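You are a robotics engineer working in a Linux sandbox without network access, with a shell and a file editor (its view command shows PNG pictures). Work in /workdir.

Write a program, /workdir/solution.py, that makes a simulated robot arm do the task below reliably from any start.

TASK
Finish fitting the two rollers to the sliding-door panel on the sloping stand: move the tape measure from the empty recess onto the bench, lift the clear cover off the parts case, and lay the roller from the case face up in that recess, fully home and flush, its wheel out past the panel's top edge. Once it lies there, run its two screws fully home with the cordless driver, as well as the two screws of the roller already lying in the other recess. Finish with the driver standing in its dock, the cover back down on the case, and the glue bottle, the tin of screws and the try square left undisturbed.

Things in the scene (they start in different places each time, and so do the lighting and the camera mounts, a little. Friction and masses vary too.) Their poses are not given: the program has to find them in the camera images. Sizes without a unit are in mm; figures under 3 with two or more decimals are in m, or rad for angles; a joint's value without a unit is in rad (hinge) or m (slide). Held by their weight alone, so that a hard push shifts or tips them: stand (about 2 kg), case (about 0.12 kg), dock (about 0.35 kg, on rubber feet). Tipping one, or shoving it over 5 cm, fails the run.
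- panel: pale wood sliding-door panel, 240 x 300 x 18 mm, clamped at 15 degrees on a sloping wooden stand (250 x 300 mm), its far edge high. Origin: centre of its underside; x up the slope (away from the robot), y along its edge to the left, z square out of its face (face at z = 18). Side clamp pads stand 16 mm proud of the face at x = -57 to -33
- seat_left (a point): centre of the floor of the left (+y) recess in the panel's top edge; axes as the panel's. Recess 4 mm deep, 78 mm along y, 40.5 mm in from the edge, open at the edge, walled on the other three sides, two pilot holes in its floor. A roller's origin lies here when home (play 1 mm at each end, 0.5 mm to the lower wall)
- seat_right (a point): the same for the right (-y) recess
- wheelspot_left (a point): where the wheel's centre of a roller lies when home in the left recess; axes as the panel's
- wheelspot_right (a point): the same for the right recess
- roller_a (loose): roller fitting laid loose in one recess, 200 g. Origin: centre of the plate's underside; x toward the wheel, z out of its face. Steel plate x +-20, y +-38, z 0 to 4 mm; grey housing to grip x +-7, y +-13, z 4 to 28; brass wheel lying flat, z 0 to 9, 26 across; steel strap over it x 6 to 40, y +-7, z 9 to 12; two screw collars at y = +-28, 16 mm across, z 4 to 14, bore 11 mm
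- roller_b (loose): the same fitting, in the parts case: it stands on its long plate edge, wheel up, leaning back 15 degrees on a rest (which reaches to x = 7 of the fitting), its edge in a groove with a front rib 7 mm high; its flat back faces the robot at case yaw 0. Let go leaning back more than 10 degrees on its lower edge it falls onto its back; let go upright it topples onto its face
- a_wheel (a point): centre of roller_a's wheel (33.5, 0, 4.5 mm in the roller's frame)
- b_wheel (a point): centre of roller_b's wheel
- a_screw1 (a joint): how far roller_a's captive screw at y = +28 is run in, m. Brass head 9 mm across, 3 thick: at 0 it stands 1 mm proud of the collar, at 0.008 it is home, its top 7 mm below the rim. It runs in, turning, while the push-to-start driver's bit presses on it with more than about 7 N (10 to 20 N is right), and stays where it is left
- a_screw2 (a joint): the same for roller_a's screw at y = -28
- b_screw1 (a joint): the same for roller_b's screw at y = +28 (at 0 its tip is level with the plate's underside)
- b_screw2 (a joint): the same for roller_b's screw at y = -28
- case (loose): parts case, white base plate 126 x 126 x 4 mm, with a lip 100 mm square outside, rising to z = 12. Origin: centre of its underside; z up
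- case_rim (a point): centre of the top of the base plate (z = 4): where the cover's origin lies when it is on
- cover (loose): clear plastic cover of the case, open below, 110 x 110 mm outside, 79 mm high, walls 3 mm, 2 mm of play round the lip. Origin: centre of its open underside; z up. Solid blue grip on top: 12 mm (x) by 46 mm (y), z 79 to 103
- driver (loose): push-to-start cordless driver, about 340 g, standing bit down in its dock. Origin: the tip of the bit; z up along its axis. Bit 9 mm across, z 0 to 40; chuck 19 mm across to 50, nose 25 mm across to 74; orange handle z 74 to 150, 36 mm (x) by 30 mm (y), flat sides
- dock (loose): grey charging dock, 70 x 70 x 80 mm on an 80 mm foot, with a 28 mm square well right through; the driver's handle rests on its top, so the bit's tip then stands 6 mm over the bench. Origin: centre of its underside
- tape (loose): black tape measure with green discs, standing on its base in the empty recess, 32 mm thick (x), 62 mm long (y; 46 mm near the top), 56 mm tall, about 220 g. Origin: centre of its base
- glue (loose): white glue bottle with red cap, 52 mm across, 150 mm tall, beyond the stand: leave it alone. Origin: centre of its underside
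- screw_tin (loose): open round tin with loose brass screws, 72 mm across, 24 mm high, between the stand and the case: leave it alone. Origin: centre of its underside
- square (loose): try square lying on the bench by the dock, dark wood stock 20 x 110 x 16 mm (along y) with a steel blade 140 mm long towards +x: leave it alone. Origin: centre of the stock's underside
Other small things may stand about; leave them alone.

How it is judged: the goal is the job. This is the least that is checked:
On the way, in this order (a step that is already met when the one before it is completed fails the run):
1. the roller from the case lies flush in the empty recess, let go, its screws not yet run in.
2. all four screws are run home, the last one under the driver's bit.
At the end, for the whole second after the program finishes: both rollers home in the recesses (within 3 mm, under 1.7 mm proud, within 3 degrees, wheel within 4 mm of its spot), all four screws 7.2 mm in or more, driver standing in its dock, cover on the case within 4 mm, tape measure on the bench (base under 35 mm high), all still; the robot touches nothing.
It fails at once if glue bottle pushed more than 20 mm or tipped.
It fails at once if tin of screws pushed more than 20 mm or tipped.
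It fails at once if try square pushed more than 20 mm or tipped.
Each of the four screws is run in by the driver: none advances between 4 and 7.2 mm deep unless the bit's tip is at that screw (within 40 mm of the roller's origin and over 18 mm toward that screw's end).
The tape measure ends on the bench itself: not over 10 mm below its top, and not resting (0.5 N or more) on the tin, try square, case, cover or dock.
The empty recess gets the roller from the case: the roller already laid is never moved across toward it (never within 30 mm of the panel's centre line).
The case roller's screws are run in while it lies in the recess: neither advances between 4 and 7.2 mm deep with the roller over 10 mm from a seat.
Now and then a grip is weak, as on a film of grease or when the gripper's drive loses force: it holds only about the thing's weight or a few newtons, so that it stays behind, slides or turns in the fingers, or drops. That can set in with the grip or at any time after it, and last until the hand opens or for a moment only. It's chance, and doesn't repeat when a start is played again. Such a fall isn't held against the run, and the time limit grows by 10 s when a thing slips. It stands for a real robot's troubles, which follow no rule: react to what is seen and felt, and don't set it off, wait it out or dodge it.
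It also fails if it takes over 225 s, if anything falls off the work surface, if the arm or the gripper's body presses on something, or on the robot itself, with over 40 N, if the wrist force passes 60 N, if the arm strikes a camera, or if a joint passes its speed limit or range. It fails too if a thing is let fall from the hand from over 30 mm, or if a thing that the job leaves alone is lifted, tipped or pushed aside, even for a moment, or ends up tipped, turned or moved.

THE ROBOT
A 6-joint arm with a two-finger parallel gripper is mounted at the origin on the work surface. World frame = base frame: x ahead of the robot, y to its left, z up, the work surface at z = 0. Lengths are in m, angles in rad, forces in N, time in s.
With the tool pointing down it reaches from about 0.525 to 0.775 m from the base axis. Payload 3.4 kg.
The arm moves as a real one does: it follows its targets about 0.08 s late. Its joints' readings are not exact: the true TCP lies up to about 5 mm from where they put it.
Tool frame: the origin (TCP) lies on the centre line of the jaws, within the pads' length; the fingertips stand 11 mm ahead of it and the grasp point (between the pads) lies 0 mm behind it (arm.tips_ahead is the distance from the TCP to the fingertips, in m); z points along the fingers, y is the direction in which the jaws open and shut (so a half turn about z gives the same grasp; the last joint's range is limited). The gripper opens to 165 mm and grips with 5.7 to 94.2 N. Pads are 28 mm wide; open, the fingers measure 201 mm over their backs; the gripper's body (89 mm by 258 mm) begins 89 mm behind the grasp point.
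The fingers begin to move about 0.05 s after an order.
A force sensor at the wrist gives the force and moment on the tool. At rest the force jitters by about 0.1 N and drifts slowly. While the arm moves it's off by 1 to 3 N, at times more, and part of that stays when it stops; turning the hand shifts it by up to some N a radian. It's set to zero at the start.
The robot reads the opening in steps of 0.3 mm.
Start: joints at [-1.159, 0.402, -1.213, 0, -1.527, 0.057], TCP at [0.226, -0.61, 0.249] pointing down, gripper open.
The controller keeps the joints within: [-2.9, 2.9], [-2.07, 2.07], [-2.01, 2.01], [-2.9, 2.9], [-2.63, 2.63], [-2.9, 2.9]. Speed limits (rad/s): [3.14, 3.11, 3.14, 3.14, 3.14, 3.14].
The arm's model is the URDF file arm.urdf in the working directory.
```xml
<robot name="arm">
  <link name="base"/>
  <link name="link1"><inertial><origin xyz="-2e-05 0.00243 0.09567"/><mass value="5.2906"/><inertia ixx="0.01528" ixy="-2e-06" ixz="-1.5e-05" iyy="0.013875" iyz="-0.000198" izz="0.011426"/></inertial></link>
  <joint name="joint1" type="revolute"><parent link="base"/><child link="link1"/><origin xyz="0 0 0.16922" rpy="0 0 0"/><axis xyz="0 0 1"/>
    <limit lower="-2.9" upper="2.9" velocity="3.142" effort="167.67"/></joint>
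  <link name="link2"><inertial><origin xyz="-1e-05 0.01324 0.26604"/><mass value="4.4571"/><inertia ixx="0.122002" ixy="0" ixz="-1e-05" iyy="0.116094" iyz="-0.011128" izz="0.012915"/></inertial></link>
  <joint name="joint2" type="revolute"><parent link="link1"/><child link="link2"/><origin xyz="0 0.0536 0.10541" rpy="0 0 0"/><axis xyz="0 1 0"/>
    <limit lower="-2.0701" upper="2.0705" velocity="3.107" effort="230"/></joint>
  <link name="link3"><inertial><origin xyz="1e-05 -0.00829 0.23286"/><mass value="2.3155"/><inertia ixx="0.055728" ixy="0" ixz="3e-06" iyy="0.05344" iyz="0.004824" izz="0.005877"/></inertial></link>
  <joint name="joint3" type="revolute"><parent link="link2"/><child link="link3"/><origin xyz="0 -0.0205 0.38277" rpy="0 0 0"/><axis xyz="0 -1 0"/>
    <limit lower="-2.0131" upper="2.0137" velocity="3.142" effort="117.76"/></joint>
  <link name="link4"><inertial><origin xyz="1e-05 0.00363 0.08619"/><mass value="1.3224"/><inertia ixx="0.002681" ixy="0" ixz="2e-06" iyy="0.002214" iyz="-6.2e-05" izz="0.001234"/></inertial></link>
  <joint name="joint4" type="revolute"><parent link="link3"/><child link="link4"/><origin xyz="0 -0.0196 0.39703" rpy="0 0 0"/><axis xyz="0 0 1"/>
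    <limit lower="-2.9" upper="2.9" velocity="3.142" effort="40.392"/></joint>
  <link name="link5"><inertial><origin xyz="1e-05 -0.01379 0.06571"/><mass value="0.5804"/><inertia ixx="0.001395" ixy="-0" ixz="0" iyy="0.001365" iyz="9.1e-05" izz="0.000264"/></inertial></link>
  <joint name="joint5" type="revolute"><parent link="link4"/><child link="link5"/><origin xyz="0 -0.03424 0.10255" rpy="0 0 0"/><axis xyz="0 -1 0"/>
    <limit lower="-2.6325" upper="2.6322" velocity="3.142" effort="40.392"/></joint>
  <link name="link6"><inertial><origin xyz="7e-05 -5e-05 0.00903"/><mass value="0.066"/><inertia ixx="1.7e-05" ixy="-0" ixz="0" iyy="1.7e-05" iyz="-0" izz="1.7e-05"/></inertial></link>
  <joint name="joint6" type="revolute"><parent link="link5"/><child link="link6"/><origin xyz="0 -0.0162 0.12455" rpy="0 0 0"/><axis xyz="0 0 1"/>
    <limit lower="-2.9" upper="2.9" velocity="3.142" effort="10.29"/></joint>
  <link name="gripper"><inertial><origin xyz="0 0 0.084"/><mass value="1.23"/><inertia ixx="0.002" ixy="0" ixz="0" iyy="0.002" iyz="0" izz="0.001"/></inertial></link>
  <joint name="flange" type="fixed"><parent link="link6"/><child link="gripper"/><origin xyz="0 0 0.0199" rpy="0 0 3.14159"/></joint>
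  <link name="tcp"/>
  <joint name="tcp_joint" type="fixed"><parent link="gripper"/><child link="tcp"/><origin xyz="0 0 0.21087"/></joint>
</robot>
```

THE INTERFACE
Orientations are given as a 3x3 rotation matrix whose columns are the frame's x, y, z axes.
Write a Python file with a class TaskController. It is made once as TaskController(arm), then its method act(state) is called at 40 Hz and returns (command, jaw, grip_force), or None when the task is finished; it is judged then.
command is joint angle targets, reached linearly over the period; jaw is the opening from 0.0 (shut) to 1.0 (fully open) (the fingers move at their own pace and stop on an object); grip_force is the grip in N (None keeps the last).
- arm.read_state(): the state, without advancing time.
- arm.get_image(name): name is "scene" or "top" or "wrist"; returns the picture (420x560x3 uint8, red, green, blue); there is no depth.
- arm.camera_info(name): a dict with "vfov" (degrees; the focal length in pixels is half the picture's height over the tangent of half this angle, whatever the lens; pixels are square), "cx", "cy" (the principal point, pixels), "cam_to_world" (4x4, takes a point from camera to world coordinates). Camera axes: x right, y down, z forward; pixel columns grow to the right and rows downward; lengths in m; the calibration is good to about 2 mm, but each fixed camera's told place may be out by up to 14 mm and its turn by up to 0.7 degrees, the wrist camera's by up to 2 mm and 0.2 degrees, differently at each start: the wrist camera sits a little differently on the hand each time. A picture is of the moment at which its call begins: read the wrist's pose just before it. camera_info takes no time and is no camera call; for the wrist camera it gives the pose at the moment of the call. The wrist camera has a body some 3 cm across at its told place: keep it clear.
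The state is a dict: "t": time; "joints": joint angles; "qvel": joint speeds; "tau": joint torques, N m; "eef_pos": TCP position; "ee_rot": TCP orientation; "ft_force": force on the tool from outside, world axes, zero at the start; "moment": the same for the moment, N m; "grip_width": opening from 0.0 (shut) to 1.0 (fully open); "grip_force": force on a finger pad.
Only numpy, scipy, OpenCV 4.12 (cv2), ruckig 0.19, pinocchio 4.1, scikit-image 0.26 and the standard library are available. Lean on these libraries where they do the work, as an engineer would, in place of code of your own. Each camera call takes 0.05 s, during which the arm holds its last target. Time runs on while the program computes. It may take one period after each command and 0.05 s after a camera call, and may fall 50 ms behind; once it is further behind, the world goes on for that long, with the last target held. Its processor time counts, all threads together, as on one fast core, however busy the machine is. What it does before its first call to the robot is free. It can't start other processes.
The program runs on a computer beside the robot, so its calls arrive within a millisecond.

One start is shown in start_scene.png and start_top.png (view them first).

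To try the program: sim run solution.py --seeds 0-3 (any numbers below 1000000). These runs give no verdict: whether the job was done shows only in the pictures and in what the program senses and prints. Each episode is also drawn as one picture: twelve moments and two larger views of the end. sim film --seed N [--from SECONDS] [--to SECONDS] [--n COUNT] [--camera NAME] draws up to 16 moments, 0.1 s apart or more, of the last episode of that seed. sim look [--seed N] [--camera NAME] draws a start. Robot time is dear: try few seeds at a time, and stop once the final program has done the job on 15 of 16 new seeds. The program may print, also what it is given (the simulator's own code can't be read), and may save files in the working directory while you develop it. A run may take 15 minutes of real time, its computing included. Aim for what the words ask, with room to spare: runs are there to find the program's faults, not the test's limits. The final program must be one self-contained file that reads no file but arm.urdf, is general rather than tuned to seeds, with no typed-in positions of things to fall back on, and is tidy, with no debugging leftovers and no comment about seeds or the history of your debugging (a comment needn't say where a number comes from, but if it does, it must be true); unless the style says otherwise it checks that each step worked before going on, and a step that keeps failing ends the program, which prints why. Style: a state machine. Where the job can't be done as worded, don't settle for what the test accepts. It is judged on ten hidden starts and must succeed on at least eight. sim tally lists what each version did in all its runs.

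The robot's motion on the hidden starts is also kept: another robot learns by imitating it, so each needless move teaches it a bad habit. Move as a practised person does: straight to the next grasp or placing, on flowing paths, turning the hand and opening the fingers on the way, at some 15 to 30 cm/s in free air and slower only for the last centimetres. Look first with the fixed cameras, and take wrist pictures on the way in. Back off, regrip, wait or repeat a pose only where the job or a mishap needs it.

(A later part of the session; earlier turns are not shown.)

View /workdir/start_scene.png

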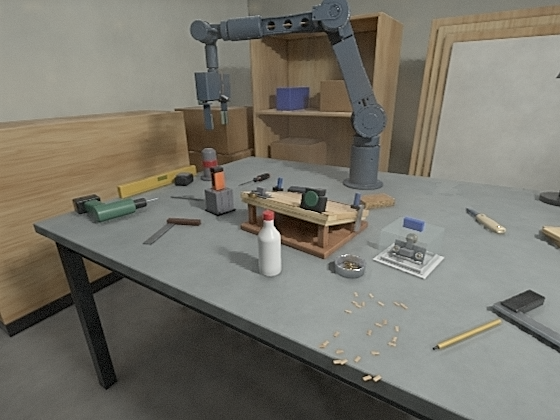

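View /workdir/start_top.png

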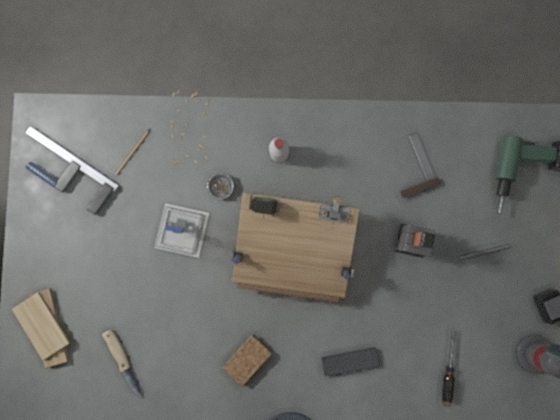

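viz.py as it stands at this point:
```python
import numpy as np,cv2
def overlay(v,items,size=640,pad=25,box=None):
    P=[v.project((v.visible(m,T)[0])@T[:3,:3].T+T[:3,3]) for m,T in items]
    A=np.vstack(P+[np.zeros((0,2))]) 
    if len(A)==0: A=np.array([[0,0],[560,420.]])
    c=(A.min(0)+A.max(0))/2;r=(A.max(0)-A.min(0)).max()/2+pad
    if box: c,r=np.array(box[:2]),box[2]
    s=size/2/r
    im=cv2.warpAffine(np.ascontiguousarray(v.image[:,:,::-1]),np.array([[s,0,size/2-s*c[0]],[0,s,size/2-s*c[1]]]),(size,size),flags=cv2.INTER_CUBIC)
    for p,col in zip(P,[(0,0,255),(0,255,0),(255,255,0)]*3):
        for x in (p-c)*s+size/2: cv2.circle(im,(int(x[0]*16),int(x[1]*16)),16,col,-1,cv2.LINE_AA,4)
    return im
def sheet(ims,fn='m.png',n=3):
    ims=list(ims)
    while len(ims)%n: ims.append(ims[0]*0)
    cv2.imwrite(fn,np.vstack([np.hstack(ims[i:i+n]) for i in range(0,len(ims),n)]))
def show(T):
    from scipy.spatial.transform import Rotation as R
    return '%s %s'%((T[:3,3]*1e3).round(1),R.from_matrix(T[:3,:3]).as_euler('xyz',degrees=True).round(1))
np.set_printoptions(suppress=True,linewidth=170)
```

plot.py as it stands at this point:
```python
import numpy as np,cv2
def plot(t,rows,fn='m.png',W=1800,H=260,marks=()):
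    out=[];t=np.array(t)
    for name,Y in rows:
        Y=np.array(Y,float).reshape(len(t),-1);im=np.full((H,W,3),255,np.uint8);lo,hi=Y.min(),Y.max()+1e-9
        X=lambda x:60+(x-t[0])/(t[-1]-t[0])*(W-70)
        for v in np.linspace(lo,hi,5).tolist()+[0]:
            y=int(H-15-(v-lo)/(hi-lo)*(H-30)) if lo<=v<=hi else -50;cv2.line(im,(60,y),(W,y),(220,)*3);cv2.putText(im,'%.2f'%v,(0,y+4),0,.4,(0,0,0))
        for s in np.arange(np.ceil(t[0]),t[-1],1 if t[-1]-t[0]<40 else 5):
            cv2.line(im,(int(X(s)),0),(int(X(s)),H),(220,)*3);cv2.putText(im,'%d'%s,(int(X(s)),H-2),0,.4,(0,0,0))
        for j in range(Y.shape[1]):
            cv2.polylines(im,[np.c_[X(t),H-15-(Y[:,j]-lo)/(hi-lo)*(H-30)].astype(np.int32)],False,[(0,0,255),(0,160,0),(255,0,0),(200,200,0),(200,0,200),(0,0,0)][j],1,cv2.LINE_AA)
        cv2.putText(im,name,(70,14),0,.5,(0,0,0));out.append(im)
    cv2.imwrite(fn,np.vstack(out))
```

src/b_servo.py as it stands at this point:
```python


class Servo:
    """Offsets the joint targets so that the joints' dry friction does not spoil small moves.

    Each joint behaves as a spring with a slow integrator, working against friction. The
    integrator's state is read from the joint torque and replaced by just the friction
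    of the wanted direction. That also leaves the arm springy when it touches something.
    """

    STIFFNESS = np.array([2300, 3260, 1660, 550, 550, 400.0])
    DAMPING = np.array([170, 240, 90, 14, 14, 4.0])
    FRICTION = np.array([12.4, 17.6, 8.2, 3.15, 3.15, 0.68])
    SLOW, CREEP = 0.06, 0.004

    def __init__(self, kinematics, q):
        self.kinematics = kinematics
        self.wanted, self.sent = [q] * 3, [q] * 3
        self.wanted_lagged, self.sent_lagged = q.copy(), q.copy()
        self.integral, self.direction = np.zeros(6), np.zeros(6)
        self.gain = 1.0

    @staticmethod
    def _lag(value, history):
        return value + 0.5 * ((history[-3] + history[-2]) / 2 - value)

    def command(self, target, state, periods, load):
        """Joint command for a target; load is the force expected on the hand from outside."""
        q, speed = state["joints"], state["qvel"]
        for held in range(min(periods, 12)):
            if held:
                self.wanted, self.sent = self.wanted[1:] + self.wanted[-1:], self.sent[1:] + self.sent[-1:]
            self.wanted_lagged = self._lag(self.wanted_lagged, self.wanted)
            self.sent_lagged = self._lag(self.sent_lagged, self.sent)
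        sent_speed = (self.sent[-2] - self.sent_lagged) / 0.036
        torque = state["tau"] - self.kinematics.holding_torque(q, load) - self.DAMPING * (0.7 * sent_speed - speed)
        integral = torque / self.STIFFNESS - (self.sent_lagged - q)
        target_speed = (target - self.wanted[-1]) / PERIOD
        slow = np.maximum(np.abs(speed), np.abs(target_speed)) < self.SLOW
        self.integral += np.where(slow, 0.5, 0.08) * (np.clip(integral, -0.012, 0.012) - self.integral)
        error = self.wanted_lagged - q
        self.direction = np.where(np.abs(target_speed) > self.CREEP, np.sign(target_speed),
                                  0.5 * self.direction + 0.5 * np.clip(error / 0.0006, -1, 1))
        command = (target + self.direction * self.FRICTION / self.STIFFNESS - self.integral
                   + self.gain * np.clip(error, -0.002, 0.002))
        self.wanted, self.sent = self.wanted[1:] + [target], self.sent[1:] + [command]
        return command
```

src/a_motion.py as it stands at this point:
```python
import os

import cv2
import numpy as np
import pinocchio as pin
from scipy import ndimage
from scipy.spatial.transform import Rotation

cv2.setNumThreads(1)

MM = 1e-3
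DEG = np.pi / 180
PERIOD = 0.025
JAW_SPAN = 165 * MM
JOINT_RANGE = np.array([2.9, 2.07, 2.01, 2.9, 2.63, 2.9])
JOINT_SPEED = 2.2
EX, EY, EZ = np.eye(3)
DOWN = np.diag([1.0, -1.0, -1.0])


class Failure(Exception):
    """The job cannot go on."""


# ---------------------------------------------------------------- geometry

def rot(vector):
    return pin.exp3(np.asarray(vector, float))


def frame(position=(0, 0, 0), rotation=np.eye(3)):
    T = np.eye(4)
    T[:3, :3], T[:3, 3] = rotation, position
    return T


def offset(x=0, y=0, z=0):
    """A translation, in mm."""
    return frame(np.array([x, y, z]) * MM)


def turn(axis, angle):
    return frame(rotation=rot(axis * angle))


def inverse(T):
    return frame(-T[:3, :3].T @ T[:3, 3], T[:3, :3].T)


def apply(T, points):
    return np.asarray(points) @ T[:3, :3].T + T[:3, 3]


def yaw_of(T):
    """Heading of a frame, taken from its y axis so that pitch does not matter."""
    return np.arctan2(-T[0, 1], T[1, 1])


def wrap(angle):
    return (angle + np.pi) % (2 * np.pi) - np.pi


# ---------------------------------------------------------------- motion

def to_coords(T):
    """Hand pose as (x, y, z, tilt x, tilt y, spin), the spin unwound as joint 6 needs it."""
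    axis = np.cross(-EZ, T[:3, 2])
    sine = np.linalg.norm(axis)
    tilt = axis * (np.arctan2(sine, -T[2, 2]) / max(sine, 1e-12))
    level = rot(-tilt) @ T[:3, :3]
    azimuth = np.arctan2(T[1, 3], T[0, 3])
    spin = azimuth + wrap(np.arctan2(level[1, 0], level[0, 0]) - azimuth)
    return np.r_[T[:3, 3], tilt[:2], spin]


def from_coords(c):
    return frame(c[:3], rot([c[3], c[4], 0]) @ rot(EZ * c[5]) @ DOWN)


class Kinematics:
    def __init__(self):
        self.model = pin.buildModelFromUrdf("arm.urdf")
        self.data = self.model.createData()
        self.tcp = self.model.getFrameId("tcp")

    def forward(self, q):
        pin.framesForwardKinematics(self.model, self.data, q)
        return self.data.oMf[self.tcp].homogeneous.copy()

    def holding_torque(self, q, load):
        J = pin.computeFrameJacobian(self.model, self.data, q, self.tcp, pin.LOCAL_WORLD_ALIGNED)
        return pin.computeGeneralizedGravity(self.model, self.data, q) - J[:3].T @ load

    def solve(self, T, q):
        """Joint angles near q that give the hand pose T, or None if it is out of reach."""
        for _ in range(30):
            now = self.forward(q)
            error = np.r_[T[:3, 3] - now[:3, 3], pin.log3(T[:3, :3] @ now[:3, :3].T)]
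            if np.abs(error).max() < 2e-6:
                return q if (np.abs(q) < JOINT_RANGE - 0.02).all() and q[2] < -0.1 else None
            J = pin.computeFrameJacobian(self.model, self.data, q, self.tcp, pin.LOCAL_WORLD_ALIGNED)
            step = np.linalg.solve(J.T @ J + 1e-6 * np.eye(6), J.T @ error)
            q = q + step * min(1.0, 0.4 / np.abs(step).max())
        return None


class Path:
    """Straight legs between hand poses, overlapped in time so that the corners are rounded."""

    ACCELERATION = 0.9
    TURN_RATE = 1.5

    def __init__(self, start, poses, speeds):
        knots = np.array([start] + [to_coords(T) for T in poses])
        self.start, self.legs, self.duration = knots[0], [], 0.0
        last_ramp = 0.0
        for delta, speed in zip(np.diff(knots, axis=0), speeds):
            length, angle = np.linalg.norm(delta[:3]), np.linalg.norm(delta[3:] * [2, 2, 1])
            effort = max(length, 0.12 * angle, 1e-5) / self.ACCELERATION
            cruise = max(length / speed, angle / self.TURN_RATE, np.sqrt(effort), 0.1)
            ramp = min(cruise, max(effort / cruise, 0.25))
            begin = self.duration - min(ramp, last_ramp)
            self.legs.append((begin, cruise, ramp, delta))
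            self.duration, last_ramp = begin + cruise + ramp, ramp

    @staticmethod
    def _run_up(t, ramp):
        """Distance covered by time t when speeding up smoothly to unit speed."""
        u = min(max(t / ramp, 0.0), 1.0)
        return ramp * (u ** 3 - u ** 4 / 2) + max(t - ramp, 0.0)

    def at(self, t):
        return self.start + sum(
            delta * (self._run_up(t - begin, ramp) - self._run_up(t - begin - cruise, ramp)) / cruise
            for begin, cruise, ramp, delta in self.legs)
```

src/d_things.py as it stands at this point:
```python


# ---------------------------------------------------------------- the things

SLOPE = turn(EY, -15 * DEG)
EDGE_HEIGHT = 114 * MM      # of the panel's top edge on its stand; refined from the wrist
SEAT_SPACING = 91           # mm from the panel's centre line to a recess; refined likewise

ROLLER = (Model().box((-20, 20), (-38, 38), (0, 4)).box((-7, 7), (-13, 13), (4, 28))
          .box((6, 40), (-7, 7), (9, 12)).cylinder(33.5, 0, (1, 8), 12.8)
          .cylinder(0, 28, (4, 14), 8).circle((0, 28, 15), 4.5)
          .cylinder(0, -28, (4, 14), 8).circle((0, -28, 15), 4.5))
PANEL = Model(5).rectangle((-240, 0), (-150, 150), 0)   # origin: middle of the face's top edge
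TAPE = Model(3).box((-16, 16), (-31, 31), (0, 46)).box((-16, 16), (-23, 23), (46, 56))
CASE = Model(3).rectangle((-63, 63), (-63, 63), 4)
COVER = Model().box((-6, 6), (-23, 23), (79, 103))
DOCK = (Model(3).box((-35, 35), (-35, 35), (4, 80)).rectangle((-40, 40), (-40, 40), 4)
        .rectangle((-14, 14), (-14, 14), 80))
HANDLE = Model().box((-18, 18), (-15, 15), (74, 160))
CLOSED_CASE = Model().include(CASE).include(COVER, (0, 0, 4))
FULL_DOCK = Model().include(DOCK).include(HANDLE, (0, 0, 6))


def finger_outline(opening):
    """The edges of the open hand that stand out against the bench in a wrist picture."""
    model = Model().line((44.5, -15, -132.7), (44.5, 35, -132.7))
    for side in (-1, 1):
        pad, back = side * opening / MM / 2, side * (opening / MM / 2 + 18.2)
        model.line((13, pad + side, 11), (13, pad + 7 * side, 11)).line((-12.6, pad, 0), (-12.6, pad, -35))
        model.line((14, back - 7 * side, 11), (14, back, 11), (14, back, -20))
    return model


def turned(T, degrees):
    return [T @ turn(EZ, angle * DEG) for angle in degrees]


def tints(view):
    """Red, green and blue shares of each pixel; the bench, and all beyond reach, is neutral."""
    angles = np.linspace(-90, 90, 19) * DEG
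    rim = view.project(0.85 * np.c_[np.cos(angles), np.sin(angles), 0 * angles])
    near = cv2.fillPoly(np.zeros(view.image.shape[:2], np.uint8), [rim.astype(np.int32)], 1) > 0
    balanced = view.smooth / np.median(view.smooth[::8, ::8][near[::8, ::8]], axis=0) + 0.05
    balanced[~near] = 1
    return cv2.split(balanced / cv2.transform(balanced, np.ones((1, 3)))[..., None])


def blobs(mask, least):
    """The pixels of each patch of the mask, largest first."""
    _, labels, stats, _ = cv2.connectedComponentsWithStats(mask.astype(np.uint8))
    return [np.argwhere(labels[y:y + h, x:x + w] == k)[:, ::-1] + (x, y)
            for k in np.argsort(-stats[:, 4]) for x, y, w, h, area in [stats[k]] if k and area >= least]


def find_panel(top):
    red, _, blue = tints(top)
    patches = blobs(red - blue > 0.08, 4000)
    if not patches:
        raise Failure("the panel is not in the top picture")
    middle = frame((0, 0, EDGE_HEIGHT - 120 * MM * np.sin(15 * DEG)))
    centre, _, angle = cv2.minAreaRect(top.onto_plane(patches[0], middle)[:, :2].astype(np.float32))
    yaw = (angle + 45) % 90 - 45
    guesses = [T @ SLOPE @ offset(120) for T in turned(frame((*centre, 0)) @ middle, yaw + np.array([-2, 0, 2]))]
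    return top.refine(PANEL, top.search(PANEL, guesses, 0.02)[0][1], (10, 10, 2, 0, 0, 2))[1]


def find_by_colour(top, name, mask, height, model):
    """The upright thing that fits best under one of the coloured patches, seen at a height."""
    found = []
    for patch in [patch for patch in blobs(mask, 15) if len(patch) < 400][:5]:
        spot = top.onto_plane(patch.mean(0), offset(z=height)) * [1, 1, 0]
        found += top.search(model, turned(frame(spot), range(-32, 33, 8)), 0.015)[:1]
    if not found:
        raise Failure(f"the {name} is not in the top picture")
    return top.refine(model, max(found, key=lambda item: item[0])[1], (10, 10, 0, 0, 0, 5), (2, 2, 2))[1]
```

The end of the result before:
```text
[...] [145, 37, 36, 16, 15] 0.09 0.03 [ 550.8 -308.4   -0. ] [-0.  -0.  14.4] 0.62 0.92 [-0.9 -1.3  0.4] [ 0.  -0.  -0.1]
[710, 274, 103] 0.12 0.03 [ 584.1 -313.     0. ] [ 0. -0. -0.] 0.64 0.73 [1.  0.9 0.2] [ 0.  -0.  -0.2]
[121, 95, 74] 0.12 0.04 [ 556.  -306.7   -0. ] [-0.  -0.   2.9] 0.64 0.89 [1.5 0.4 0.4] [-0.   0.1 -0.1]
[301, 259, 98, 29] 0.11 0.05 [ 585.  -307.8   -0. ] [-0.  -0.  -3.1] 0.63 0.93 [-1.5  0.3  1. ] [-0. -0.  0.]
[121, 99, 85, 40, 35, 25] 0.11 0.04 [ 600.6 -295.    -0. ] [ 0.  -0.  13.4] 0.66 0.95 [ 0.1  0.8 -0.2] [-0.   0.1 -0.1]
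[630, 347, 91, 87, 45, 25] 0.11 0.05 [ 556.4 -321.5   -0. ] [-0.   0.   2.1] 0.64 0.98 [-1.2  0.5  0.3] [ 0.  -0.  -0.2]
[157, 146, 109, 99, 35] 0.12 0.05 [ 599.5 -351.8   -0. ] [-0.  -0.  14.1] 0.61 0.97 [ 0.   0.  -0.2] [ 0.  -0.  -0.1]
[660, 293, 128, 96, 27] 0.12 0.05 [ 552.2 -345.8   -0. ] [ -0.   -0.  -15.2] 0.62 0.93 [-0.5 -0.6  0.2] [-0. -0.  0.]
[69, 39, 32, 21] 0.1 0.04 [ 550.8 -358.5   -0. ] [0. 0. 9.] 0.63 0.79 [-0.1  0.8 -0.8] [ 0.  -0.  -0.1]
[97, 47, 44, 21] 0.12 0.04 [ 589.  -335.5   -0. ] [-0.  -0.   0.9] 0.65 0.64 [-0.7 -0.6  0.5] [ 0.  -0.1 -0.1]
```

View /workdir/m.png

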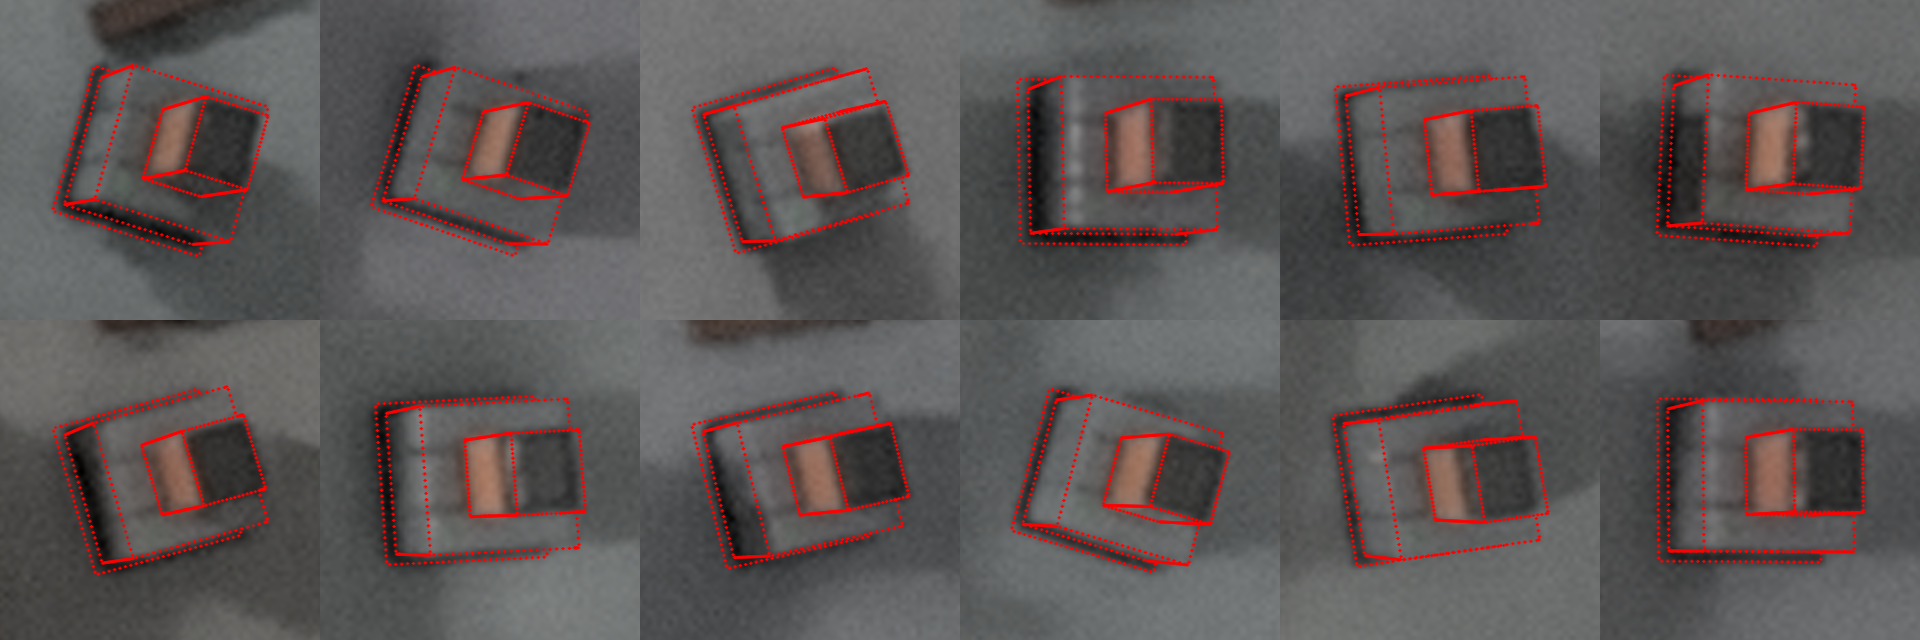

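```bash
cd /workdir; python3 - <<'E'
s=open('src/b_servo.py').read()
s=s.replace("    SLOW, CREEP","    GAIN = np.array([1.0, 1.0, 0.7, 0, 0, 0])\n    SLOW, CREEP").replace("        self.gain = 1.0\n","        self.wrist_error = np.zeros(3)\n").replace("self.gain","self.GAIN")
s=s.replace('''periods, load):
        """Joint command for a target; load is the force expected on the hand from outside."""
        q, speed = state["joints"], state["qvel"]
''','''periods, point, load):
        """Joint command for a target; load is the outside force to bear at the working point."""
        q, speed = state["joints"], state["qvel"]
        J = self.kinematics.point_jacobian(q, point)
        # The wrist joints stick in coarser steps than the arm's, which make up for them.
        self.wrist_error += 0.15 * (np.clip(self.wanted_lagged - q, -0.002, 0.002)[3:] - self.wrist_error)
        arm = J[:, :3]
        trim = np.r_[np.linalg.solve(arm.T @ arm + 0.01 * np.eye(3), arm.T @ J[:, 3:] @ self.wrist_error), 0, 0, 0]
''')
s=s.replace('self.kinematics.holding_torque(q, load) -','self.kinematics.gravity(q) + J.T @ load -')
s=s.replace("error = self.wanted_lagged - q\n","error = self.wanted_lagged + trim - q\n").replace("(target + self.direction","(target + trim + self.direction")
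a=s.index("        # The wrist joints stick");b=s.index("        for held");blk=s[a:b];s=s[:a]+s[b:]
s=s.replace("        error = self.wanted",blk+"        error = self.wanted")
open('src/b_servo.py','w').write(s)
s=open('src/a_motion.py').read()
a=s.index("    def holding_torque");b=s.index("    def solve")
s=s[:a]+'''    def gravity(self, q):
        return pin.computeGeneralizedGravity(self.model, self.data, q)

    def point_jacobian(self, q, point):
        """Jacobian of a point given in the hand's frame."""
        J = pin.computeFrameJacobian(self.model, self.data, q, self.tcp, pin.LOCAL_WORLD_ALIGNED)
        return J[:3] - pin.skew(self.forward(q)[:3, :3] @ point) @ J[3:]

    def margin(self, T):
        """How far (rad) a pose is from a joint limit or a straight elbow; negative if out of reach."""
        c = to_coords(T)
        azimuth = np.arctan2(c[1], c[0])
        q = self.solve(T, np.array([azimuth, 0.6, -1.2, 0, -1.4, azimuth - c[5]]))
        return -1.0 if q is None else min(-q[2], *(3 * (JOINT_RANGE - np.abs(q))))

'''+s[b:]
open('src/a_motion.py','w').write(s.replace("import os\n\n",""))
s=open('src/d_things.py').read()
s=s.replace("< 400][:5]","< 250][:8]")
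s=s.replace('''def finger_outline''','''DRIVER = (Model(1).circle((0, 0, 0), 4.5).line((0, 4.5, 0), (0, 4.5, 40)).line((0, -4.5, 0), (0, -4.5, 40))
          .cylinder(0, 0, (40, 50), 9.5).cylinder(0, 0, (50, 74), 12.5).include(HANDLE))


def recess_model(side):
    """A recess and the panel's edges round it, in the frame of its seat."""
    outer, inner = side * (150 - SEAT_SPACING), -side * 100
    return (Model().line((20, inner, 4), (20, -side * 39, 4)).line((20, side * 39, 4), (20, outer, 4), (-90, outer, 4))
            .line((20, 39, 0), (20, 39, 4), (-20.5, 39, 4), (-20.5, -39, 4), (20, -39, 4), (20, -39, 0))
            .rectangle((-20.5, 20), (-39, 39), 0))


def finger_outline''').replace("(0, 0, 6))\n\n\nDRIVER","(0, 0, 6))\nDRIVER")
s+='''

class Bench:
    """A map of how high things stand on the bench."""

    CELL = 0.005
    CORNER = np.array([0.0, -0.85])
    CLUTTER = 0.04

    def __init__(self, top):
        cells = np.stack(np.mgrid[:180, :340], -1)
        self.places = np.dstack([self.CORNER + self.CELL * cells, np.zeros(cells.shape[:2])])
        plan = cv2.remap(top.smooth, top.project(self.places).astype(np.float32), None, cv2.INTER_LINEAR)
        contrast = cv2.morphologyEx(np.log(plan + 10), cv2.MORPH_GRADIENT, np.ones((3, 3))).max(2)
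        outlines = cv2.morphologyEx((contrast > 0.17).astype(np.uint8), cv2.MORPH_CLOSE, np.ones((9, 9)))
        self.clutter = self.CLUTTER * ((outlines > 0) | (plan.max(2) == 0))
        self.things = {}

    def put(self, name, T, half_x, half_y, height):
        local = apply(inverse(frame(T[:3, 3]) @ turn(EZ, yaw_of(T))), self.places) / MM
        self.things[name] = height * MM * ((np.abs(local[..., 0]) < half_x) & (np.abs(local[..., 1]) < half_y))

    def heights(self, without=None):
        return np.max([self.clutter] + [layer for name, layer in self.things.items() if name != without], 0)

    def under(self, heights, points):
        cells = np.clip(np.round((points[..., :2] - self.CORNER) / self.CELL).astype(int), 0, np.array(heights.shape) - 1)
        return heights[cells[..., 0], cells[..., 1]]

    def free_spot(self, name, near, radius):
        """The place nearest to another with room (mm) for a thing, and for the hand above it."""
        heights = self.heights(without=name)
        room = np.minimum(ndimage.distance_transform_edt(heights == 0) * self.CELL - radius * MM,
                          ndimage.distance_transform_edt(heights < 0.11) * self.CELL - 0.15)
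        reach = np.linalg.norm(self.places, axis=2)
        cost = np.linalg.norm(self.places[..., :2] - near[:2, 3], axis=2) + 4 * np.maximum(0.015 - room, 0)
        cost[(room < 0) | (reach < 0.525) | (reach > 0.75)] = np.inf
        if not np.isfinite(cost.min()):
            raise Failure(f"there is no free place on the bench for the {name}")
        return frame(self.places.reshape(-1, 3)[cost.argmin()])
'''
open('src/d_things.py','w').write(s)
E
cat > src/e_robot.py <<'E'


# ---------------------------------------------------------------- the robot's basic actions

class Mishap(Exception):
    """A step went wrong in a way that may be put right."""


class Robot:
    """Moves, grips and looks. Actions are generators that yield once per control period."""

    FAST = 0.28

    def __init__(self, arm):
        self.arm = arm
        self.kinematics = Kinematics()
        self.state = arm.read_state()
        self.q = np.array(self.state["joints"])
        self.coords = to_coords(self.kinematics.forward(self.q))
        self.servo = Servo(self.kinematics, self.q)
        self.jaw, self.grip_force = 1.0, 40.0
        self.forces = [np.zeros(3)] * 6
        self.tare, self.load, self.point = np.zeros(3), np.zeros(3), np.zeros(3)
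        self.weight, self.held_width = 0.0, None
        self.way_out = []
        self.corrections = {"wrist": np.eye(4), "top": np.eye(4), "scene": np.eye(4)}
        self.last_command = self.state["t"]

    def sense(self, state):
        self.state = state
        self.forces = self.forces[1:] + [state["ft_force"]]

    def command(self):
        state = self.arm.read_state()
        periods = max(1, round((state["t"] - self.last_command) / PERIOD))
        self.last_command = state["t"]
        joints = self.servo.command(self.q, state, periods, self.point, self.load - self.weight * EZ)
        return joints, self.jaw, self.grip_force

    @property
    def hand(self):
        return frame(self.state["eef_pos"], self.state["ee_rot"])

    @property
    def target(self):
        return from_coords(self.coords)

    @property
    def width(self):
        return self.state["grip_width"] * JAW_SPAN / MM

    @property
    def force(self):
        return (self.forces[-1] + self.forces[-2]) / 2 - self.tare

    def zero_force(self):
        self.tare = np.mean(self.forces, 0)

    def open_to(self, width):
        self.jaw = width * MM / JAW_SPAN

    def look(self, camera="wrist"):
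        self.state = self.arm.read_state()
        info = self.arm.camera_info(camera)
        view = View(self.arm.get_image(camera), info, self.corrections[camera])
        view.screens.append((hand_model(self.width * MM), self.hand))
        return view

    def wait(self, seconds):
        for _ in range(round(seconds / PERIOD)):
            yield

    def step(self, coords):
        q = self.kinematics.solve(from_coords(coords), self.q)
        if q is None:
            raise Failure(f"the hand cannot reach {np.round(coords, 3)}")
        self.q, self.coords = q, coords
        yield
        if self.held_width and self.width < self.held_width - 8:
            self.weight, self.held_width = 0.0, None
            raise Mishap("it slipped out of the fingers")
        if np.linalg.norm(self.forces[-1]) > 42:
            raise Failure("the hand ran into something")

    def move(self, *poses, speeds=(), until=None):
        """Go through the poses, the last legs at the given speeds; True if stopped by until()."""
        legs = self.way_out + list(zip(poses, [self.FAST] * (len(poses) - len(speeds)) + list(speeds)))
        self.way_out = []
        path = Path(self.coords, *zip(*legs))
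        t, pace = 0.0, 1.0
        while t < path.duration:
            t += pace * PERIOD
            before = self.q
            yield from self.step(path.at(t))
            pace = min(1.0, 1.1 * pace, pace * JOINT_SPEED * PERIOD / (np.abs(self.q - before).max() + 1e-9))
            if until and until():
                return True
        return False

    def touch(self, goal, direction, force, early=6, late=5, speed=0.015, via=()):
        """Approach a goal along a direction, feeling from early mm before it to late mm past it."""
        def gap():
            return (goal[:3, 3] - self.state["eef_pos"]) @ direction / MM

        def felt():
            return -self.force @ direction > force + (3 if gap() > early else 0)

        self.zero_force()
        poses = [*via] + [frame(-early * MM * direction) @ goal] * bool(via or gap() > early + 2)
        speeds = [0.08] * bool(poses) + [speed]
        met = yield from self.move(*poses, frame(late * MM * direction) @ goal, speeds=speeds, until=felt)
        if met:
            overrun = (self.coords[:3] - self.state["eef_pos"]) @ direction - 0.3 * MM
            yield from self.step(self.coords - np.r_[max(overrun, 0) * direction, 0, 0, 0])
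        return met

    def grip(self, width, force, weight):
        """Close on a thing of the given width (mm) and weight (N), gently at first."""
        self.jaw, self.grip_force = 0.0, 15.0
        widths = []
        while len(widths) < 6 or (widths[-3] - widths[-1] > 0.2 and len(widths) < 80):
            yield
            widths.append(self.width)
        self.grip_force = force
        yield from self.wait(0.15)
        if abs(self.width - width) > 3:
            raise Mishap(f"the fingers closed to {self.width:.0f} mm, not {width} mm")
        self.held_width, self.weight = width, weight

    def release(self, spare=16):
        opening = self.width + spare
        self.held_width, self.weight, self.point = None, 0.0, np.zeros(3)
        self.open_to(opening)
        for _ in range(40):
            yield
            if self.width > opening - spare / 3:
                return
        raise Failure("the fingers do not open")
E
cat > src/f_task.py <<'E'


# ---------------------------------------------------------------- the job

FROM_ABOVE = frame(rotation=DOWN)
TAPE_GRASP = offset(z=36) @ FROM_ABOVE
COVER_GRASP = offset(z=94) @ FROM_ABOVE
DRIVER_GRASP = offset(z=102) @ FROM_ABOVE
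ROLLER_IN_CASE = offset(2, 0, 24) @ turn(EZ, np.pi) @ turn(EY, -75 * DEG)


def roller_grasp(lean):
    """The hand on the housing, leaning toward the wheel, the pads' corners just above the collars."""
    return offset(1, 0, 16.5) @ turn(EY, lean * DEG) @ FROM_ABOVE @ offset(-14, 0, -11)


def at_height(T, z):
    return frame((T[0, 3], T[1, 3], z), T[:3, :3])


class TaskController:
    """A state machine: each state is a generator that returns the next state."""

    TRIES = 4

    def __init__(self, arm):
        self.robot = Robot(arm)
        self.machine = self.run()

    def act(self, state):
        self.robot.sense(state)
        try:
            next(self.machine)
        except StopIteration:
            return None
        return self.robot.command()

    def run(self):
        state = self.survey
        try:
            while state:
                self.say(state.__name__)
                state = yield from state()
        except (Failure, Mishap) as failure:
            self.say(f"giving up in {state.__name__}: {failure}")

    def say(self, text):
        print(f"{self.robot.state['t']:6.1f} s  {text}")

    def fit(self, view, name, model, guesses, reach, spread, least=0.4):
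        share, T = view.refine(model, view.search(model, guesses, reach * MM)[0][1], spread)
        if share < least:
            raise Mishap(f"the {name} is not seen where it should be")
        return T

    def seat(self, side):
        return self.panel @ offset(-20, side * SEAT_SPACING, -4)

    def survey(self):
        robot = self.robot
        top = robot.look("top")
        red, green, blue = tints(top)
        self.panel = find_panel(top)
        aside = cv2.fillConvexPoly(np.ones(red.shape, np.uint8), cv2.convexHull(
            top.project(apply(self.panel, PANEL.points * [1.15, 1.05, 1])).astype(np.int32)), 0) > 0
        self.case = find_by_colour(top, "case", aside & (blue - red > 0.1), 95, CLOSED_CASE)
        self.dock = find_by_colour(top, "driver", aside & (red - green > 0.06) & (green > blue), 120, FULL_DOCK)
        self.side = min((1, -1), key=lambda side: cv2.getRectSubPix(
            top.smooth, (15, 7), top.project(apply(self.seat(side), 0.04 * EZ))).mean())
        self.top = top
        view = robot.look()
        view.screens = []
        share, hand = view.refine(finger_outline(robot.width * MM), robot.hand, (1.5, 1.5, 1.5, 0.1, 0.1, 0.1),
                                  (12, 8, 5, 3, 2, 2))
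        if share > 0.5:
            robot.corrections["wrist"] = inverse(view.pose) @ robot.hand @ inverse(hand) @ view.pose
        robot.open_to(90)
        yield from robot.move(self.panel @ offset(-40, 25 * self.side, 150) @ FROM_ABOVE)
        view = robot.look()
        fitted = Model().include(PANEL).include(ROLLER, (-20, -self.side * SEAT_SPACING, -4))
        panel = self.fit(view, "panel", fitted, turned(at_height(self.panel, EDGE_HEIGHT), (-1, 0, 1)), 40,
                         (5, 5, 5, 0.2, 0.2, 2))
        shift = frame((panel[:3, 3] - self.panel[:3, 3]) * [1, 1, 0])
        robot.corrections["top"] = inverse(top.pose) @ shift @ top.pose
        top.pose = shift @ top.pose
        self.panel, self.case, self.dock = panel, shift @ self.case, shift @ self.dock
        self.rollers = {-self.side: self.fit(view, "laid roller", ROLLER, [self.seat(-self.side)], 6, (3, 3, 0, 0, 0, 2))}
        self.tape = self.fit(view, "tape measure", TAPE, turned(self.seat(self.side), range(-12, 13, 4)), 15, (3, 3, 0, 0, 0, 3))
        self.bench = Bench(top)
        self.bench.put("stand", self.panel @ offset(-120), 135, 165, 140)
        self.bench.put("case", self.case, 65, 65, 110)
        self.bench.put("dock", self.dock, 40, 40, 170)
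        return self.take_tape

    def take_tape(self):
        robot = self.robot
        grasp = self.tape @ TAPE_GRASP
        yield from robot.move(grasp @ offset(z=-55), grasp, speeds=[0.12])
        yield from robot.grip(62, 50, 2.2)
        robot.way_out = [(grasp @ offset(z=-65), 0.2)]
        return self.park_tape

    def park_tape(self):
        robot = self.robot
        spot = self.bench.free_spot("tape measure", (self.case + self.tape) / 2, 60)
        self.tape = spot @ turn(EZ, 0.5 * np.arctan2(spot[1, 3], spot[0, 3]))
        goal = self.tape @ TAPE_GRASP
        yield from robot.move(at_height(goal, 0.21), offset(z=12) @ goal)
        yield from robot.touch(goal, -EZ, 3)
        yield from robot.release()
        self.bench.put("tape measure", self.tape, 20, 35, 56)
        robot.way_out = [(at_height(goal, 0.15), robot.FAST)]
        return self.take_cover

    def take_cover(self):
        robot = self.robot
        robot.open_to(75)
        yield from robot.move(self.case @ offset(-15, 0, 165) @ FROM_ABOVE)
        view = robot.look()
        self.case = self.fit(view, "case", CLOSED_CASE, turned(self.case, (-2, 0, 2)), 25, (5, 5, 3, 0, 0, 2))
        self.case = self.fit(view, "case", CASE, [self.case], 1, (5, 5, 3, 0, 0, 2))
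        self.cover = self.fit(view, "cover", COVER, [self.case @ offset(z=4)], 4, (2, 2, 0, 0, 0, 2))
        self.roller = self.fit(view, "roller", ROLLER, [self.case @ ROLLER_IN_CASE], 20, (0, 3, 3, 1, 1, 0), 0)
        grasp = self.cover @ COVER_GRASP
        yield from robot.move(grasp @ offset(z=-35), grasp, speeds=[0.1])
        yield from robot.grip(46, 50, 1.0)
        robot.way_out = [(offset(z=20) @ grasp, 0.1), (offset(z=115) @ grasp, robot.FAST)]
        return self.park_cover

    def park_cover(self):
        robot = self.robot
        self.bench.put("room for the hand", self.case @ offset(70), 70, 90, 120)
        self.cover = self.bench.free_spot("cover", self.case, 85) @ turn(EZ, yaw_of(self.case))
        goal = self.cover @ COVER_GRASP
        yield from robot.move(offset(z=105) @ goal, offset(z=12) @ goal)
        yield from robot.touch(goal, -EZ, 3)
        self.cover = robot.hand @ inverse(COVER_GRASP)
        yield from robot.release()
        self.bench.put("cover", self.cover, 56, 56, 103)
        robot.way_out = [(offset(z=55) @ goal, robot.FAST)]
        return self.take_roller

    def take_roller(self):
        robot = self.robot
        lean = max(range(36, 61, 3), key=lambda lean: min(
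            robot.kinematics.margin(T @ roller_grasp(lean)) for T in (offset(z=60) @ self.roller, self.seat(self.side))))
        grasp = roller_grasp(lean)
        yield from robot.move(offset(10, 0, 80) @ self.roller @ grasp)
        view = robot.look()
        robot.open_to(44)
        case = self.fit(view, "case", CASE, [self.case], 10, (5, 5, 3, 0, 0, 2))
        self.roller = self.fit(view, "roller", ROLLER, [case @ inverse(self.case) @ self.roller], 6, (0.5, 3, 3, 1, 1, 0), 0.2)
        goal = self.roller @ grasp
        yield from robot.move(offset(8, 0, 30) @ goal, goal, speeds=[0.07])
        yield from robot.wait(0.1)
        yield from robot.grip(26, 90, 2.0)
        self.held = inverse(robot.hand) @ self.roller
        self.held[1, 3] = 0
        robot.way_out = [(offset(z=20) @ goal, 0.08), (offset(-20, 0, 150) @ goal, robot.FAST)]
        return self.seat_roller

    def seat_roller(self):
        robot = self.robot
        seat = self.seat(self.side)
        yield from robot.move(seat @ offset(0, 0, 60) @ inverse(self.held), seat @ offset(3, 0, 25) @ inverse(self.held))
        view = robot.look()
        roller = self.fit(view, "roller", ROLLER, [robot.hand @ self.held], 5, (1.5, 1, 1.5, 0.3, 3, 0.3), 0.2)
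        self.held = inverse(robot.hand) @ roller
        view.screens.append((ROLLER, roller))
        seat = self.fit(view, "recess", recess_model(self.side), [seat], 6, (2, 3, 2, 0.3, 0.2, 0.4), 0.2)
        yield from robot.touch(seat @ offset(3) @ inverse(self.held), -seat[:3, 2], 3.5, early=7, speed=0.012)
        self.say(inverse(seat) @ robot.hand @ self.held[:, 3] / MM)
        yield from robot.wait(0.1)
        yield from robot.touch(robot.target, -seat[:3, 0], 5, late=8, speed=0.01)
        self.say(inverse(seat) @ robot.hand @ self.held[:, 3] / MM)
        yield from robot.release()
        robot.way_out = [(seat @ offset(0, 0, 40) @ inverse(self.held), 0.2)]
        return self.check_roller

    def check_roller(self):
        robot = self.robot
        seat = self.seat(self.side)
        yield from robot.move(seat @ offset(-25, -45, 125) @ FROM_ABOVE)
        view = robot.look()
        self.rollers[self.side] = self.fit(view, "roller", ROLLER, [seat], 10, (3, 3, 0, 0, 0, 2))
        self.say(inverse(seat) @ self.rollers[self.side][:, 3] / MM)
        self.screws = [(side, y) for side in (1, -1) for y in (28, -28)]
        return self.take_driver

    def take_driver(self):
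        robot = self.robot
        robot.open_to(60)
        yield from robot.move(self.dock @ offset(-10, 0, 215) @ FROM_ABOVE)
        view = robot.look()
        self.dock = self.fit(view, "dock", FULL_DOCK, turned(self.dock, (-4, 0, 4)), 20, (5, 5, 2, 0, 0, 3))
        driver = self.fit(view, "driver", HANDLE, turned(self.dock @ offset(z=6), range(-12, 13, 4)), 4, (2, 2, 0, 0, 0, 3))
        view.screens.append((HANDLE, driver))
        self.dock = self.fit(view, "dock", DOCK, turned(self.dock, (-4, -2, 0, 2, 4)), 4, (3, 3, 1, 0, 0, 3))
        grasp = driver @ DRIVER_GRASP
        yield from robot.move(grasp @ offset(z=-80), grasp, speeds=[0.15])
        yield from robot.grip(30, 90, 3.3)
        self.held = inverse(DRIVER_GRASP)
        robot.point = self.held[:3, 3]
        robot.way_out = [(offset(z=30) @ grasp, 0.1), (offset(z=170) @ grasp, robot.FAST)]
        return self.drive_screw

    def drive_screw(self):
        robot = self.robot
        side, y = self.screws[0]
        yield from robot.move(self.rollers[side] @ offset(-4, y, 38) @ inverse(self.held))
        view = robot.look()
        driver = self.fit(view, "driver", DRIVER, [robot.hand @ self.held], 3, (2, 1, 1, 0.3, 0.5, 0.3), 0.2)
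        self.held = inverse(robot.hand) @ driver
        view.screens.append((DRIVER, driver))
        roller = self.rollers[side] = self.fit(view, "roller", ROLLER, [self.rollers[side]], 5, (3, 3, 0, 0, 0, 1))
        head, normal = roller @ offset(0, y, 15), roller[:3, 2]
        yield from robot.touch(head @ inverse(self.held), -normal, 3, early=5, speed=0.012)
        self.say(inverse(head) @ robot.hand @ self.held[:, 3] / MM)
        robot.look()
        depths = []
        while len(depths) < 200:
            push = robot.force @ normal
            robot.load += 0.15 * (push * normal - robot.load)
            speed = np.clip((16 - push) * 0.6, -8, 8) * MM
            yield from robot.step(robot.coords - np.r_[normal * speed * PERIOD, 0, 0, 0])
            depths.append(-robot.state["eef_pos"] @ normal / MM)
            if len(depths) > 30 and push > 13 and depths[-1] - depths[-20] < 0.15:
                break
        self.say(inverse(head) @ robot.hand @ self.held[:, 3] / MM)
        robot.look()
        robot.load = np.zeros(3)
        robot.way_out = [(frame(32 * MM * normal) @ robot.target, 0.08)]
        self.screws.pop(0)
        return self.drive_screw if self.screws else self.dock_driver

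    def dock_driver(self):
        robot = self.robot
        goal = self.dock @ offset(z=6) @ inverse(self.held)
        yield from robot.move(offset(z=155) @ goal, offset(z=95) @ goal)
        view = robot.look()
        view.screens.append((DRIVER, robot.hand @ self.held))
        self.dock = self.fit(view, "dock", DOCK, [self.dock], 6, (3, 3, 0, 0, 0, 2))
        goal = self.dock @ offset(z=6) @ inverse(self.held)
        yield from robot.touch(goal, -EZ, 5)
        self.say(inverse(self.dock) @ robot.hand @ self.held[:, 3] / MM)
        yield from robot.release(24)
        robot.way_out = [(offset(z=110) @ goal, robot.FAST)]
        return self.fetch_cover

    def fetch_cover(self):
        robot = self.robot
        robot.open_to(75)
        yield from robot.move(self.cover @ offset(-10, 0, 165) @ FROM_ABOVE)
        view = robot.look()
        self.cover = self.fit(view, "cover", COVER, [self.cover], 8, (2, 2, 0, 0, 0, 2))
        grasp = self.cover @ COVER_GRASP
        yield from robot.move(grasp @ offset(z=-35), grasp, speeds=[0.1])
        yield from robot.grip(46, 50, 1.0)
        robot.way_out = [(offset(z=110) @ grasp, robot.FAST)]
        return self.close_case

    def close_case(self):
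        robot = self.robot
        yield from robot.move(self.case @ offset(z=95) @ COVER_GRASP)
        view = robot.look()
        self.case = self.fit(view, "case", CASE, turned(self.case, (-3, 0, 3)), 10, (5, 5, 0, 0, 0, 2))
        goal = self.case @ offset(z=4) @ COVER_GRASP
        yield from robot.touch(goal, -EZ, 3, early=12, speed=0.02)
        self.say(inverse(goal) @ robot.hand[:, 3] / MM)
        yield from robot.release()
        yield from robot.move(offset(z=60) @ goal)
        robot.look()
E
cat > src/z_dev.py <<'E'


import pickle as _pk, os as _os
_Base=TaskController
class TaskController(_Base):
    def __init__(s,arm):
        s.key='%d'%(arm.camera_info('top')['cam_to_world'][0,3]*1e6); print('key',s.key)
        s.views=[];s.fits=[];s.tr=[];s.msgs=[]
        _Base.__init__(s,arm); r=s.robot; old=r.look
        def look(camera='wrist'):
            info=arm.camera_info(camera); v=old(camera); v.idx=len(s.views); s.views.append((camera,v.image,info,r.corrections[camera],r.state)); return v
        r.look=look
    def say(s,t):
        if isinstance(t,np.ndarray): t=str(t.round(1).tolist())
        s.msgs.append((s.robot.state['t'],t)); _Base.say(s,t)
    def fit(s,view,name,model,guesses,*a,**k):
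        old=view.refine; got=[]
        def refine(*x,**y):
            got.append(old(*x,**y)); return got[-1]
        view.refine=refine
        try: return _Base.fit(s,view,name,model,guesses,*a,**k)
        finally:
            del view.refine
            if got: s.fits.append((view.idx,name,model.__dict__,guesses[len(guesses)//2],max(got,key=lambda g:g[0]),[(m.__dict__,T) for m,T in view.screens]))
    def act(s,st):
        out=None
        try:
            out=_Base.act(s,st); r=s.robot
            s.tr.append(dict(st,coords=r.coords,lag=r.servo.wanted_lagged,tare=r.tare,point=r.point,load=r.load.copy(),I=r.servo.integral.copy()))
            return out
        finally:
            if out is None: _pk.dump((s.views,s.fits,s.tr,s.msgs),open('d/r%s.pkl'%s.key,'wb'))
E
cat > mk.sh <<'E'
cat src/[a-f]_*.py > solution.py; cat solution.py src/z_dev.py > dev.py
E
cat > rev.py <<'E'
import sys,pickle
from solution import *
from viz import *
from plot import plot
def load(key):
    views,fits,tr,msgs=pickle.load(open(f'd/r{key}.pkl','rb'));return views,fits,tr,msgs
def M(d): m=Model();m.__dict__.update(d);return m
def mkview(x):
    v=View(x[1],x[2],x[3]);v.H=frame(x[4]['eef_pos'],x[4]['ee_rot']);v.t=x[4]['t'];v.screens=[(hand_model(x[4]['grip_width']*JAW_SPAN),v.H)];return v
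if __name__=='__main__':
    views,fits,tr,msgs=load(sys.argv[1]);mode=sys.argv[2];A=sys.argv[3:]
    if mode=='f':
        ims=[]
        for n,(i,name,m,G,(q,T),scr) in enumerate(fits):
            if A and str(n) not in A: continue
            v=mkview(views[i]);v.screens=[(M(a),b) for a,b in scr];print(n,'v%d t%.1f'%(i,v.t),name,round(q,2),show(T),'d',show(inverse(G)@T))
            ims.append(overlay(v,[(M(m),T)],640 if 0<len(A)<=9 else 384,12));cv2.putText(ims[-1],f'{n} {name}',(5,18),0,.6,(0,255,255),2)
        sheet(ims,n=3 if 0<len(A)<=9 else 5)
    if mode=='v': sheet([views[int(i)][1][:,:,::-1] for i in (A or range(len(views)))],n=3)
    if mode=='t':
        tr=[s for s in tr if not A or float(A[0])<=s['t']<=float(A[1])];g=lambda n:np.array([s[n] for s in tr]);k=Kinematics()
        E=np.array([(inverse(k.forward(s['lag'])@frame(s['point']))@k.forward(s['joints'])@frame(s['point']))[:3,3] for s in tr])
        plot(g('t'),[('z',np.c_[g('eef_pos')[:,2],g('coords')[:,2]]*1e3),('err tool mm',(E*1e3).clip(-3,3)),('F tool',[s['ee_rot'].T@(s['ft_force']-s['tare']) for s in tr]),('M tool',[s['ee_rot'].T@s['moment'] for s in tr]),('width, gf',np.c_[g('grip_width')*165,g('grip_force')]),('qvel',g('qvel'))])
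E
sh mk.sh; time sim run dev.py --seeds 0
```

```text
seed 0: ran (63.78 s)
  peaks (forces smoothed over 0.04 s; joint_speed as a share of its limit): {'wrist_N': 21.34, 'joint_speed': 0.41}
  printed:
    key 531871
       0.0 s  survey
       2.9 s  take_tape
       4.5 s  park_tape
       8.3 s  take_cover
      11.1 s  park_cover
      16.2 s  take_roller
      21.4 s  seat_roller
      25.6 s  [2.9, 0.6, 3.5, 1000.0]
      26.5 s  [-1.6, 0.1, 3.3, 1000.0]
      26.6 s  check_roller
      28.2 s  [-2.3, -0.2, 0.5, 1000.0]
      28.2 s  take_driver
      31.1 s  drive_screw
      34.7 s  [0.4, 0.5, -1.2, 1000.0]
      37.0 s  [0.1, 0.2, -9.2, 1000.0]
      37.0 s  drive_screw
      39.0 s  [0.0, 0.2, -1.6, 1000.0]
      41.1 s  [0.3, 0.2, -9.7, 1000.0]
      41.1 s  drive_screw
      43.5 s  [-0.1, -0.1, -3.0, 1000.0]
      45.5 s  [0.3, -0.1, -10.0, 1000.0]
      45.5 s  drive_screw
      47.7 s  [0.0, 0.7, -3.4, 1000.0]
      49.8 s  [0.3, -0.1, -11.0, 1000.0]
      49.8 s  dock_driver
      53.1 s  [-0.1, -0.7, 6.5, 1000.0]
      53.3 s  fetch_cover
      56.1 s  close_case
      61.8 s  [0.4, -0.2, -0.5, 1000.0]
seed 0 drawn, picture: /workdir/pics/film_30_0.png
1 run

real	4m46.491s
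user	0m0.083s
sys	0m0.017s
```

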